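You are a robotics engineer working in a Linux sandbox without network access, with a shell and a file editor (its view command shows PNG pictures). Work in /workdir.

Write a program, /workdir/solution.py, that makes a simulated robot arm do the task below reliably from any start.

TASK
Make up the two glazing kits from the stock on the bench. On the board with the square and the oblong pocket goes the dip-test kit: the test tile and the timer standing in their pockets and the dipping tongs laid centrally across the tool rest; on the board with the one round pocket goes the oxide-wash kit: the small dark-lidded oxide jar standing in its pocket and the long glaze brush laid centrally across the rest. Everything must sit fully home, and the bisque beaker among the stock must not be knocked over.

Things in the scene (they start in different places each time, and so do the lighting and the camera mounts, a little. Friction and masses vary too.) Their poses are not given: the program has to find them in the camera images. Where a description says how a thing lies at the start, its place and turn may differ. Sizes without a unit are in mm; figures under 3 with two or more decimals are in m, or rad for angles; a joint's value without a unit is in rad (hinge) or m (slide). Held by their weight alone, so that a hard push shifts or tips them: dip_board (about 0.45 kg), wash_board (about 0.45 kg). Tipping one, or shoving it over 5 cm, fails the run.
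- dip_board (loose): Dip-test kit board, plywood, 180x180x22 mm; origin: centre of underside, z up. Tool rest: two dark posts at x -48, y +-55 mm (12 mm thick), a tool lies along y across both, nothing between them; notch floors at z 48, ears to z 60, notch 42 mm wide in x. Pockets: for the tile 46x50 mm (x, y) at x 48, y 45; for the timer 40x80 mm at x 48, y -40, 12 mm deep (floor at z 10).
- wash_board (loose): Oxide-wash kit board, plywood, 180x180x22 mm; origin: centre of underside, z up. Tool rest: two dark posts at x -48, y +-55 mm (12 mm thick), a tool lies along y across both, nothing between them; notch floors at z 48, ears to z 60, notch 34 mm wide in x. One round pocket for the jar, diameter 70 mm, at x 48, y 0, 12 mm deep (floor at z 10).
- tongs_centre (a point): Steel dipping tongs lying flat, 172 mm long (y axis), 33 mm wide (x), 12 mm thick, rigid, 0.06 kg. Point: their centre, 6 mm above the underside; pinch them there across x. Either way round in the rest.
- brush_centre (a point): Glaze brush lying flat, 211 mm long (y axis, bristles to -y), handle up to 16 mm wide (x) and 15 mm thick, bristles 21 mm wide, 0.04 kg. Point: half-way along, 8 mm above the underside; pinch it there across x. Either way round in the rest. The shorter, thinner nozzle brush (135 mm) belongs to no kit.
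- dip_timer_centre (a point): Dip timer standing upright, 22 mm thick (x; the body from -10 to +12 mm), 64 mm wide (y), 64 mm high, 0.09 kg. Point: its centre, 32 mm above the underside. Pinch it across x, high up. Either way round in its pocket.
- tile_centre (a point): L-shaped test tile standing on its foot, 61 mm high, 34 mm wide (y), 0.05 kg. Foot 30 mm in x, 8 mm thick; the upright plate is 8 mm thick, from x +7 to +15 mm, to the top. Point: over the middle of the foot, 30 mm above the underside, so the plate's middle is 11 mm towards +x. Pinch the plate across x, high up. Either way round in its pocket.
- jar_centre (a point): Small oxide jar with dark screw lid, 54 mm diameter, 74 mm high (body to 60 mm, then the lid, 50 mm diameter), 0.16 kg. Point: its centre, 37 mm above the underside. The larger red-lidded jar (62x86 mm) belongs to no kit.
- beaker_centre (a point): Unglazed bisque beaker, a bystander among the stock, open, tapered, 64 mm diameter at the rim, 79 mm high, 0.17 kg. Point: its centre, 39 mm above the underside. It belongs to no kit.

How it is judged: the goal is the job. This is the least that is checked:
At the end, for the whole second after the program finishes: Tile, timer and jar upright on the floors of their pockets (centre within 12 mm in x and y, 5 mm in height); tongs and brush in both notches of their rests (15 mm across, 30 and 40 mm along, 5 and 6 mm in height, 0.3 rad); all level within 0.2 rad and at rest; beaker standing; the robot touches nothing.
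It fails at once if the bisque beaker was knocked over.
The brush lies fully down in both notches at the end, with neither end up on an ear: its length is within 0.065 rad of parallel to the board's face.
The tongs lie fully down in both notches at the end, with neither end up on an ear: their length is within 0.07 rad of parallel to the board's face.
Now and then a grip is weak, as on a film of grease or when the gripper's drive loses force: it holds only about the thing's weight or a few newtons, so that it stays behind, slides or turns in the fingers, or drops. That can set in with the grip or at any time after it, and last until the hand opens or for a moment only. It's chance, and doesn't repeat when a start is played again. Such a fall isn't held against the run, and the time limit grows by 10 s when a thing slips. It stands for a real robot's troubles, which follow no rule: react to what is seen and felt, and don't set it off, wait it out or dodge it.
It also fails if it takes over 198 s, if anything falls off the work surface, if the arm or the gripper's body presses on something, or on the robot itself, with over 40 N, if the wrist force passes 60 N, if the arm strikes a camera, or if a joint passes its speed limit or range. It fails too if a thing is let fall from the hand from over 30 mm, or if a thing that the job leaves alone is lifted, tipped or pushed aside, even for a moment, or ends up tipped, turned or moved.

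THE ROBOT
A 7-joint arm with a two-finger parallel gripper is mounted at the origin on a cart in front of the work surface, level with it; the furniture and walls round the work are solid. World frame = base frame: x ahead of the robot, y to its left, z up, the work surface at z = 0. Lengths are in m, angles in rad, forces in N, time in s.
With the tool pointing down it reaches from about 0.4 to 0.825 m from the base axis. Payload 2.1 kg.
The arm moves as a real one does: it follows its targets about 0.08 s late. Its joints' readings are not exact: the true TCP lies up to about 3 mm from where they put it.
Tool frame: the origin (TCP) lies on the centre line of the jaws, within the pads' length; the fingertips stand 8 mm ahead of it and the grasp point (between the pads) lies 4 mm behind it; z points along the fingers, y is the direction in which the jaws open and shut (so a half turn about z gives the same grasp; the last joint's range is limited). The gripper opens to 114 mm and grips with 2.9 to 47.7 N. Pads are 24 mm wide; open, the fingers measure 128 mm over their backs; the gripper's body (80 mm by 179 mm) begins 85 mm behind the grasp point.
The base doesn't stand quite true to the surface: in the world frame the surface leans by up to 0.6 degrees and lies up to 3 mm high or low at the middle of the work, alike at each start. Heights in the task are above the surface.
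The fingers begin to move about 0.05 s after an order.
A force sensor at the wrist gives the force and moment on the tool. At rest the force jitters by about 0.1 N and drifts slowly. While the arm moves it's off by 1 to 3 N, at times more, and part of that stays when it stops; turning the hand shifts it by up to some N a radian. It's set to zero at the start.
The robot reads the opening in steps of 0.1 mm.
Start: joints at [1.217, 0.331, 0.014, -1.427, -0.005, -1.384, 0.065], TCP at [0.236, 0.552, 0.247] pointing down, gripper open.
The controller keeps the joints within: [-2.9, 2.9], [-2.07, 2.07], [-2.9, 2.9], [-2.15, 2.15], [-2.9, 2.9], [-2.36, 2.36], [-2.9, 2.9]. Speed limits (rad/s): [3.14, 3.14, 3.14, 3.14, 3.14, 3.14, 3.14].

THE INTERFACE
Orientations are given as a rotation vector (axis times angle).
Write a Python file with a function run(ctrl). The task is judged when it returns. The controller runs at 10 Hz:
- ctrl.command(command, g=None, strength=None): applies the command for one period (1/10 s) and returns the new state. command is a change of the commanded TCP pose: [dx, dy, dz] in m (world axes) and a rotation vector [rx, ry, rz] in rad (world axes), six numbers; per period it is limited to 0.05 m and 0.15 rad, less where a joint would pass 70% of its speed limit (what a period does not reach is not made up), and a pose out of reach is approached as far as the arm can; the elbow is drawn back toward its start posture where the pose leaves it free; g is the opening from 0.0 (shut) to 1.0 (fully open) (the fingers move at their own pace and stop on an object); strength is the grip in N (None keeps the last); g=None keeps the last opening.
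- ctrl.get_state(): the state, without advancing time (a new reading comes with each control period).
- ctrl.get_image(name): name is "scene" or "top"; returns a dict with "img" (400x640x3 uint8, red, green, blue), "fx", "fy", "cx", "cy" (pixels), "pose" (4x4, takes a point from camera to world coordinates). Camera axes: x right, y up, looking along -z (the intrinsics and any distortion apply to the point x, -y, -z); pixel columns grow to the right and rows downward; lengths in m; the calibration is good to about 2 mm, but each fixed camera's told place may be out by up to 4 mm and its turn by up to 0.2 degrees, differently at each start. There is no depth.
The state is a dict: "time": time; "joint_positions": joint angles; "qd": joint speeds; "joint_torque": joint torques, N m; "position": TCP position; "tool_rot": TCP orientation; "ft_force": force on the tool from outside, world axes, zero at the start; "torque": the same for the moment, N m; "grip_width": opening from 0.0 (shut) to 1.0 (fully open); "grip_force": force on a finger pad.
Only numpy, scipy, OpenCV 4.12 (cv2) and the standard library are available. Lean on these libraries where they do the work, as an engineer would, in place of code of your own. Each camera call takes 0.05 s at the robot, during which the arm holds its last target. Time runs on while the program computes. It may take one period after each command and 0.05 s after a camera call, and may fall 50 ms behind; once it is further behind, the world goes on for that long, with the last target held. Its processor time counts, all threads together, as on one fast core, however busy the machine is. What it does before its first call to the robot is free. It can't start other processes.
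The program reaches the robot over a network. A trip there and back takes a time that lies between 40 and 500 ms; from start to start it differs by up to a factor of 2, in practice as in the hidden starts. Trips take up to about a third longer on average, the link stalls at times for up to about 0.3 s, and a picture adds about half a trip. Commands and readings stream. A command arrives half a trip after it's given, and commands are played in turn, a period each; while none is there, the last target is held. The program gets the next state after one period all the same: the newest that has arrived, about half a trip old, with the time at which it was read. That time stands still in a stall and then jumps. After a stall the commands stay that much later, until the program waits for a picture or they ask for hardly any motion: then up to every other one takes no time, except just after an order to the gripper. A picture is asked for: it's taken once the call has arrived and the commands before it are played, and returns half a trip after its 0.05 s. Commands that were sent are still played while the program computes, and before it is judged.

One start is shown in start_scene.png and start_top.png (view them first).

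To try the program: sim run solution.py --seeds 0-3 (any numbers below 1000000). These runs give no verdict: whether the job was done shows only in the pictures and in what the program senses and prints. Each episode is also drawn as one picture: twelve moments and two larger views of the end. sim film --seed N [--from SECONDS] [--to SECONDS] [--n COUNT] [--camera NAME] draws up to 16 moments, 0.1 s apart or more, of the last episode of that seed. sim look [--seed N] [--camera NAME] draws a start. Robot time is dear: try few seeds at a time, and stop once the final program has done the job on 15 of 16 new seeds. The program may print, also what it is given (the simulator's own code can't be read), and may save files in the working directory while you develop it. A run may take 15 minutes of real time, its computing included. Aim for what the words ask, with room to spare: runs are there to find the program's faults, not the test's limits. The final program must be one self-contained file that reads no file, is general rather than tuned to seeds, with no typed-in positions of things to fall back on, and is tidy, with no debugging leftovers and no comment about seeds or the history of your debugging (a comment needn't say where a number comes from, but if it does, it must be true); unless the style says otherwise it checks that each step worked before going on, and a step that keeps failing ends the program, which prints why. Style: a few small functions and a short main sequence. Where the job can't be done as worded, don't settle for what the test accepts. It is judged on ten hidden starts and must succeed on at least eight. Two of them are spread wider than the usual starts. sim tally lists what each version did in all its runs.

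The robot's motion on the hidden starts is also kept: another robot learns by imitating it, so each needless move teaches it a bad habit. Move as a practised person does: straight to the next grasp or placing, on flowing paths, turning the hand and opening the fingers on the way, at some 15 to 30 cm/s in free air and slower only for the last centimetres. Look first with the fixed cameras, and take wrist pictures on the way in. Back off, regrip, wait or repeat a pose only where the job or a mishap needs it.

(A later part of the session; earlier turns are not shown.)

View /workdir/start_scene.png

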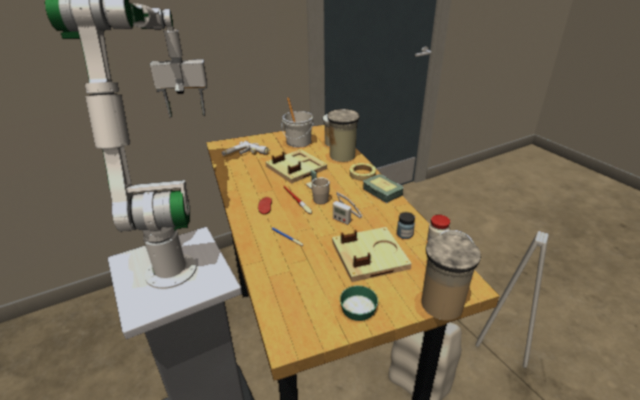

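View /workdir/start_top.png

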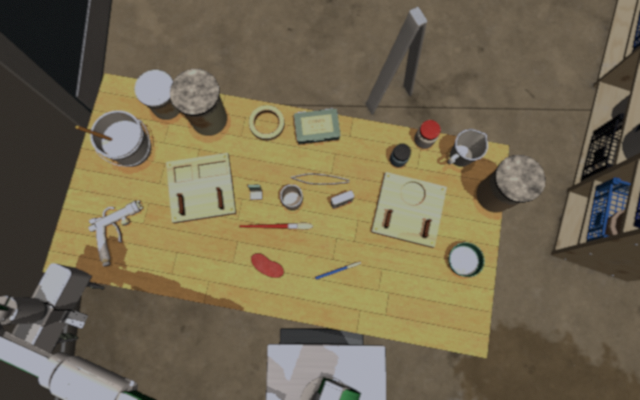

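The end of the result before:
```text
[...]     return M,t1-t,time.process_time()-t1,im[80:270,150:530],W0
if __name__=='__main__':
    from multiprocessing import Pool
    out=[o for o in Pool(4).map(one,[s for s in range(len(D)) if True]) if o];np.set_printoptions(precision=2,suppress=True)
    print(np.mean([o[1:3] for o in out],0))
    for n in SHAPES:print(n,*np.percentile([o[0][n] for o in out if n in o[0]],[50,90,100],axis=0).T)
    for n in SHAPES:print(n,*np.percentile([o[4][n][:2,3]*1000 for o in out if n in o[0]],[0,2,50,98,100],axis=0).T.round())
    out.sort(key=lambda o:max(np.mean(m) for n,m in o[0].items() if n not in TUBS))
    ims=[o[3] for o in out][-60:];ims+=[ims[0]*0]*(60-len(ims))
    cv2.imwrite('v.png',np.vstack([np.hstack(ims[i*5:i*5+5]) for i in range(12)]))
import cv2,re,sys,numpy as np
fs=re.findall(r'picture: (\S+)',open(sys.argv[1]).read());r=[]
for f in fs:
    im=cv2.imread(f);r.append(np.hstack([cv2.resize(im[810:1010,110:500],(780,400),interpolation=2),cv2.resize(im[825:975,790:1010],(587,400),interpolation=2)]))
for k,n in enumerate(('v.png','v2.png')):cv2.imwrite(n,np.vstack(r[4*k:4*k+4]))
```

View /workdir/pics/look_264.png

View /workdir/pics/look_265.png

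View /workdir/pics/film_53_1011.png

View /workdir/pics/film_53_1008.png

```bash
cd /workdir; cat dev/reg.py dev/cap.py dev/wrap.py dev/tr.py dev/an.py; sim tally | tail -30
```

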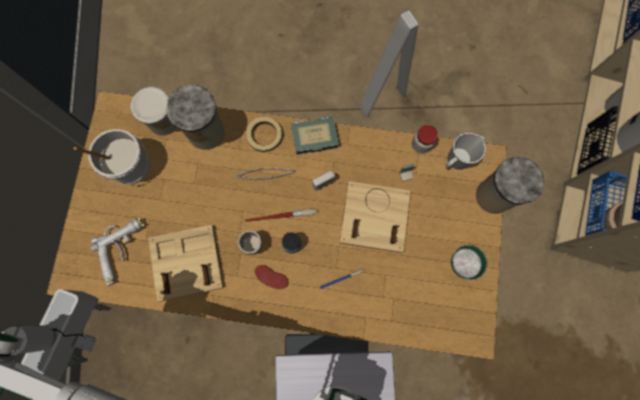

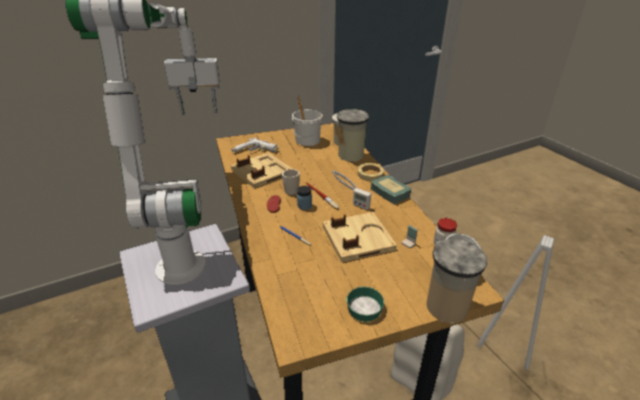

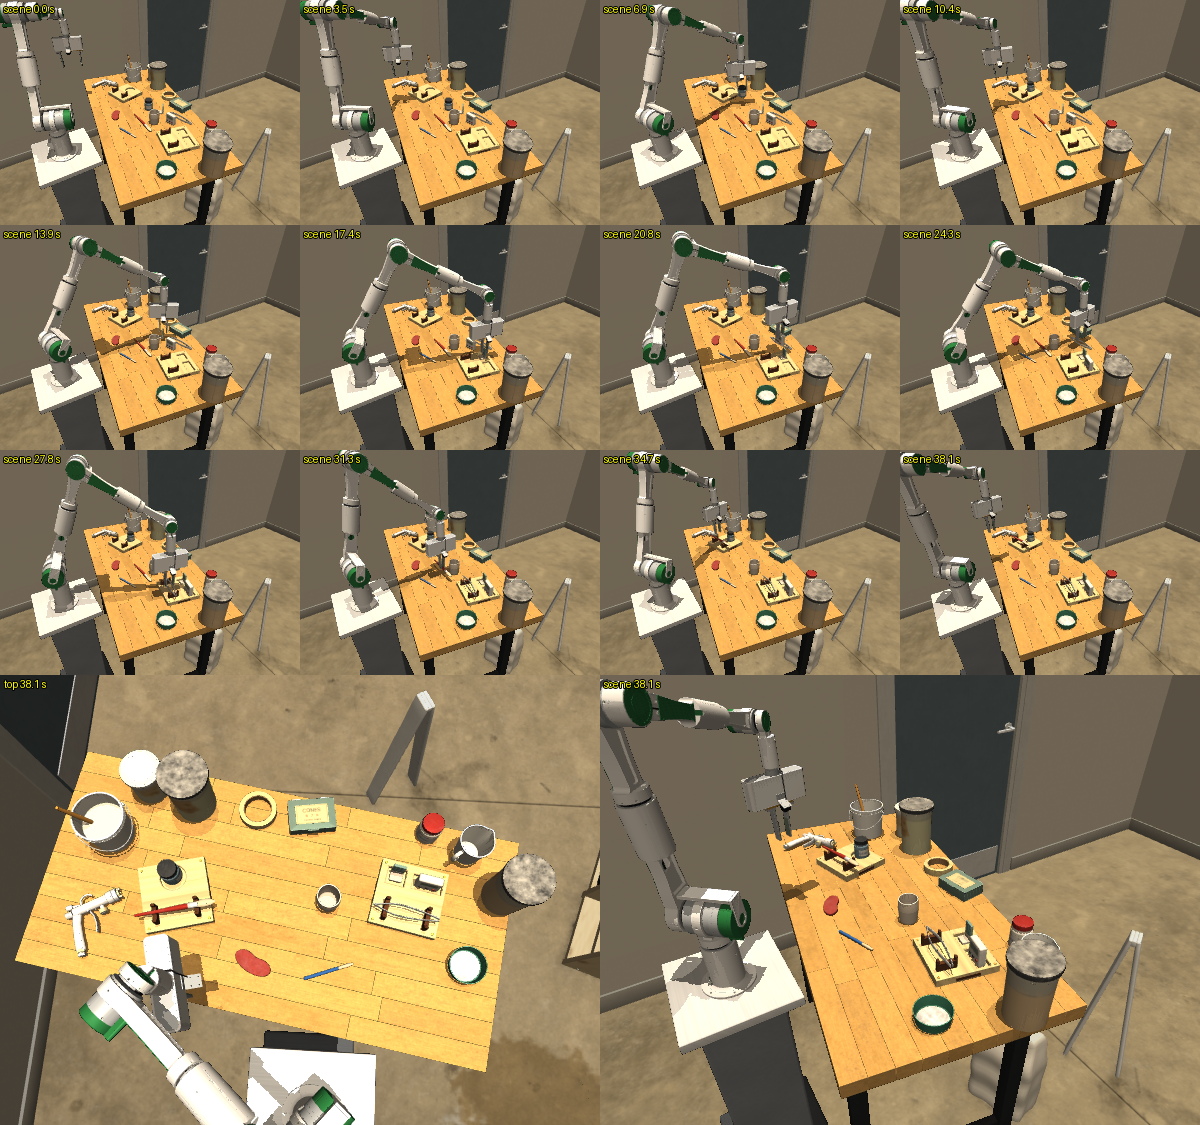

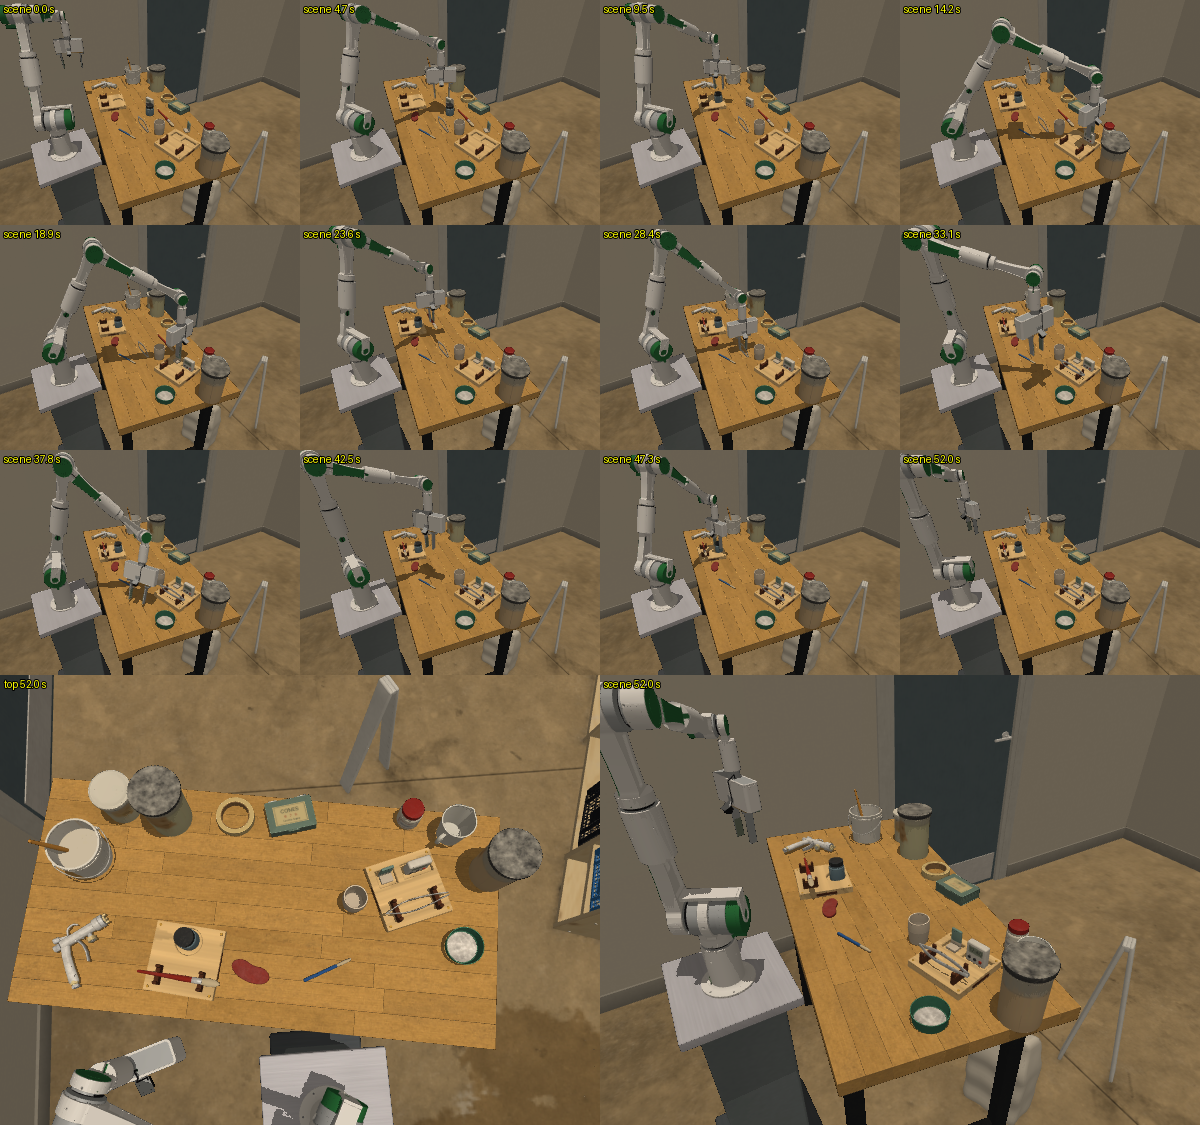

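```text
import cv2,numpy as np,pickle
from scipy.optimize import least_squares
from scipy.spatial.transform import Rotation as R
caps=[pickle.load(open(f'cap/s{s}.pkl','rb')) for s in (1,2,3,0)]
for s,d in enumerate(caps): print((d['top',0]['img'].astype(float)-cv2.imread(f'look/top_{s}.png')[...,::-1]).std())
def proj(c,P,pose=None):
    T=c['pose'] if pose is None else pose
    q=(P-T[:3,3])@T[:3,:3]
    return np.stack([c['cx']-c['fx']*q[...,0]/q[...,2],c['cy']+c['fy']*q[...,1]/q[...,2]],-1)
X,Y=np.meshgrid(np.arange(.9,.1,-.002),np.arange(.85,-.6,-.002),indexing='ij');G=np.stack([X,Y,0*X],-1)
def ortho(c,img,pose=None):
    return cv2.remap(img,proj(c,G,pose).astype('f4'),None,cv2.INTER_CUBIC)
poly=None
def feat(o):
    o=o.astype('f4')+1; ch=o/o.sum(2,keepdims=True); m=np.median(ch[100:300,200:600].reshape(-1,3),0)
    L=o[...,1:].sum(2); med=np.median(L[100:300,200:600])
    ok=((np.abs(ch-m).sum(2)<.05)&(L>.75*med)).astype('u1'); ok=cv2.erode(ok,np.ones((7,7))).astype('f4')
    g=np.log(L); b=lambda s:cv2.GaussianBlur(g*ok,(0,0),s)/(cv2.GaussianBlur(ok,(0,0),s)+1e-4)
    return (b(1.5)-b(8))*ok,ok
def mv(T,p):
    T=T.copy();T[:3,:3]=R.from_rotvec(p[:3]).as_matrix()@T[:3,:3];T[:3,3]+=p[3:];return T
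sift=cv2.SIFT_create(contrastThreshold=.02)
def back(c,uv,z):
    d=np.c_[(uv[:,0]-c['cx'])/c['fx'],-(uv[:,1]-c['cy'])/c['fy'],-np.ones(len(uv))]@c['pose'][:3,:3].T
    o=c['pose'][:3,3];return o+d*((z-o[2])/d[:,2:])
from scipy.ndimage import map_coordinates
def register(ref,img):
    k0,d0=sift.detectAndCompute(ref['img'],None);k1,d1=sift.detectAndCompute(img,None)
    m=[a for a,b in cv2.BFMatcher().knnMatch(d0,d1,2) if a.distance<.75*b.distance]
    P=back(ref,np.array([k0[a.queryIdx].pt for a in m]),.02);u=np.array([k1[a.trainIdx].pt for a in m])
    k=(P[:,0]>.25)&(P[:,0]<.9)&(P[:,1]>-.55)&(P[:,1]<.75);P,u=P[k],u[k]
    p=np.zeros(6)
    for fs in (8,1.5): p=least_squares(lambda p:np.r_[(proj(ref,P,mv(ref['pose'],p))-u).ravel(),p[3:]*60],p,loss='cauchy',f_scale=fs,x_scale=.01).x
    T=mv(ref['pose'],p); f0,o0=feat(ortho(ref,ref['img']))
    for bl in (13,5,1):
        f1,o1=feat(ortho(ref,img,T))
        cc,H=cv2.findTransformECC(f0,f1,np.eye(3,dtype='f4'),cv2.MOTION_HOMOGRAPHY,(3,25,1e-5),o1.astype('u1'),bl)
        g=np.array([[a,b] for a in range(150,650,50) for b in range(60,330,40)],float);h=cv2.perspectiveTransform(g[None],H.astype(float))[0]
        W=lambda g:np.c_[.9-.002*g[:,1],.85-.002*g[:,0],0*g[:,0]]
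        u=proj(ref,W(h),T);T=mv(T,least_squares(lambda p:(proj(ref,W(g),mv(T,p))-u).ravel(),np.zeros(6)).x)
    return T,cc
def one(s):
    cv2.setNumThreads(1);d={}
    for n in ('top','scene'):
        ref=caps[0][n,0];img=cv2.imread(f'look/{n}_{s}.png')[...,::-1].copy()
        try:T,cc=register(ref,img)
        except Exception as e: T,cc=ref['pose'],0
        d[n]=dict(ref,img=img,pose=T,cc=cc)
        if s<4:
            P=np.array([[.6,.3,0],[.6,0,0],[.6,-.3,0]]);print(s,n,np.round(1000*(back(caps[s][n,0],proj(ref,P,T),0)-P)[:,:2].ravel(),1))
    return d
if __name__=='__main__':
    from multiprocessing import Pool
    out=Pool(4).map(one,range(130));print([s for s,d in enumerate(out) if min(d["top"]["cc"],d["scene"]["cc"])<.4])
    pickle.dump(out,open('dev/set.pkl','wb'))
    cv2.imwrite('v.png',np.vstack([ortho(caps[0][n,0],caps[0][n,0]['img']) for n in('top','scene')])[...,::-1].repeat(2,0).repeat(2,1))
    ims=[ortho(d['top'],d['top']['img'])[20:290,160:640] for d in out[24:48]]
    cv2.imwrite('v2.png',np.vstack([np.hstack(ims[i*4:i*4+4]) for i in range(6)])[...,::-1])
import pickle, os, numpy as np, time
def run(ctrl):
    s=ctrl.get_state(); print(s)
    d={}
    for k in range(2):
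      for n in ['top','scene']:
        d[n,k]=ctrl.get_image(n); print(ctrl.get_state()['time'])
    for n in ['top','scene']: print({k:v for k,v in d[n,0].items() if k!='img'})
    pickle.dump(d,open('/workdir/cap/%d.pkl'%time.time_ns(),'wb'))

import pickle, time, traceback
_run, _transfer, _review = run, transfer, review
LOG = dict(cmd=[], img=[], ev=[])
class _Ctrl:
    def __init__(s, c): s.c = c
    def get_state(s): return s.c.get_state()
    def command(s, a, g=None, strength=None):
        st = s.c.command(a, g, strength); LOG['cmd'].append((np.array(a), g, st)); return st
    def get_image(s, n):
        d = s.c.get_image(n); LOG['img'].append((n, len(LOG['cmd']), d)); return d
def _t(): return LOG['cmd'][-1][2]['time'] if LOG['cmd'] else 0
def transfer(arm, plan, world, *a):
    print(f"[{_t():.1f}] {plan.name} cost {plan.cost:.1f} w{plan.width*1e3:.0f} pick {plan.pick.round(3)} place {plan.place.round(3)} aim {(a[0].offset[:2]*1e3).round(1)}")
    LOG['ev'].append(('transfer', len(LOG['cmd']), tuple(plan), dict(world)))
    return _transfer(arm, plan, world, *a)
def review(views, world, handled):
    LOG['ev'].append(('review', len(LOG['img']), list(handled), dict(world), [v.pose for v in views]))
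    try: return _review(views, world, handled)
    finally:
      for n in handled:
        off = np.linalg.inv(home(n, world)) @ world[n]
        print(f"   [{_t():.1f}] {n} home={is_home(n, world)} off {(off[:3,3]*1e3).round(1)} rot {Rotation.from_matrix(off[:3,:3]).as_rotvec().round(2)} fit {misfit(views,n,world[n],world):.2f}")
def run(ctrl):
    np.set_printoptions(suppress=True)
    name = '%06d' % (time.time_ns() // 1000 % 10**6); print('log', name)
    try: _run(_Ctrl(ctrl))
    finally: pickle.dump(LOG, open(f'/workdir/logs/{name}.pkl', 'wb'))
import pickle,sys,numpy as np
np.set_printoptions(precision=1,suppress=True,linewidth=170)
L=pickle.load(open(f'logs/{sys.argv[1]}.pkl','rb'));p=np.array([.236,.552,.247])
for a,g,s in L['cmd']:
    p+=a[:3]
    if float(sys.argv[2])<=s['time']<=float(sys.argv[3]):print(f"{s['time']:.2f}",p*1e3,s['position']*1e3,g and round(g*114),round(s['grip_width']*114,1),round(s['grip_force'],1),s['ft_force'],s['torque']*100)
import pickle,sys,numpy as np,glob,os
np.set_printoptions(precision=1,suppress=True,linewidth=170)
for f in ([f'logs/{a}.pkl' for a in sys.argv[1:]] or sorted(glob.glob('logs/*.pkl'),key=os.path.getmtime)):
  L=pickle.load(open(f,'rb'));p=np.array([.236,.552,.247]);ev={e[1]:e[2][1] for e in L['ev'] if e[0]=='transfer'};held=n=None
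  for i,(a,g,s) in enumerate(L['cmd']):
    p+=a[:3];n=ev.get(i) or n;w=s['grip_width']*114
    if g!=0:held=None
    elif held is None and s['grip_force']>10:held=w
    if np.linalg.norm(s['ft_force'])>6.5 or (held and (s['grip_force']<13 or abs(w-held)>1.5)):print(f[5:11],n,f"{s['time']:.2f}",p*1e3,s['position']*1e3,g and round(g*114),round(w,1),round(s['grip_force'],1),s['ft_force'])
versions 1-1: 4 runs
version 2, dev/probe.py: 1 runs, on seeds 0; peak wrist force 42 N, highest fall 0 mm
version 3, dev/probe.py: 1 runs, on seeds 0; peak wrist force 17 N, highest fall 0 mm
version 4, dev/try.py: 2 runs, on seeds 0-1; peak wrist force 4 N, highest fall 0 mm
version 5, dev/try.py: 4 runs, on seeds 30,45,76,100; peak wrist force 13 N, highest fall 0 mm
version 6, dev/try.py: 8 runs, on seeds 2-8,100; peak wrist force 32 N, highest fall 26 mm
version 7, dev/try.py: 4 runs, on seeds 9-12; peak wrist force 3 N, highest fall 66 mm
version 8, dev/try.py: 4 runs, on seeds 9-12; peak wrist force 8 N, highest fall 55 mm
version 9, dev/try.py: 1 runs, on seeds 11; peak wrist force 20 N, highest fall 0 mm
version 10, dev/try.py: 4 runs, on seeds 13-16; peak wrist force 10 N, highest fall 82 mm
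version 11, dev/try.py: 2 runs, on seeds 36,106; peak wrist force 3 N, highest fall 0 mm
version 12, dev/try.py: 2 runs, on seeds 17-18; peak wrist force 20 N, highest fall 72 mm
version 13, solution.py as it stands: 16 runs, on seeds 1000-1015; peak wrist force 28 N, highest fall 1 mm
```

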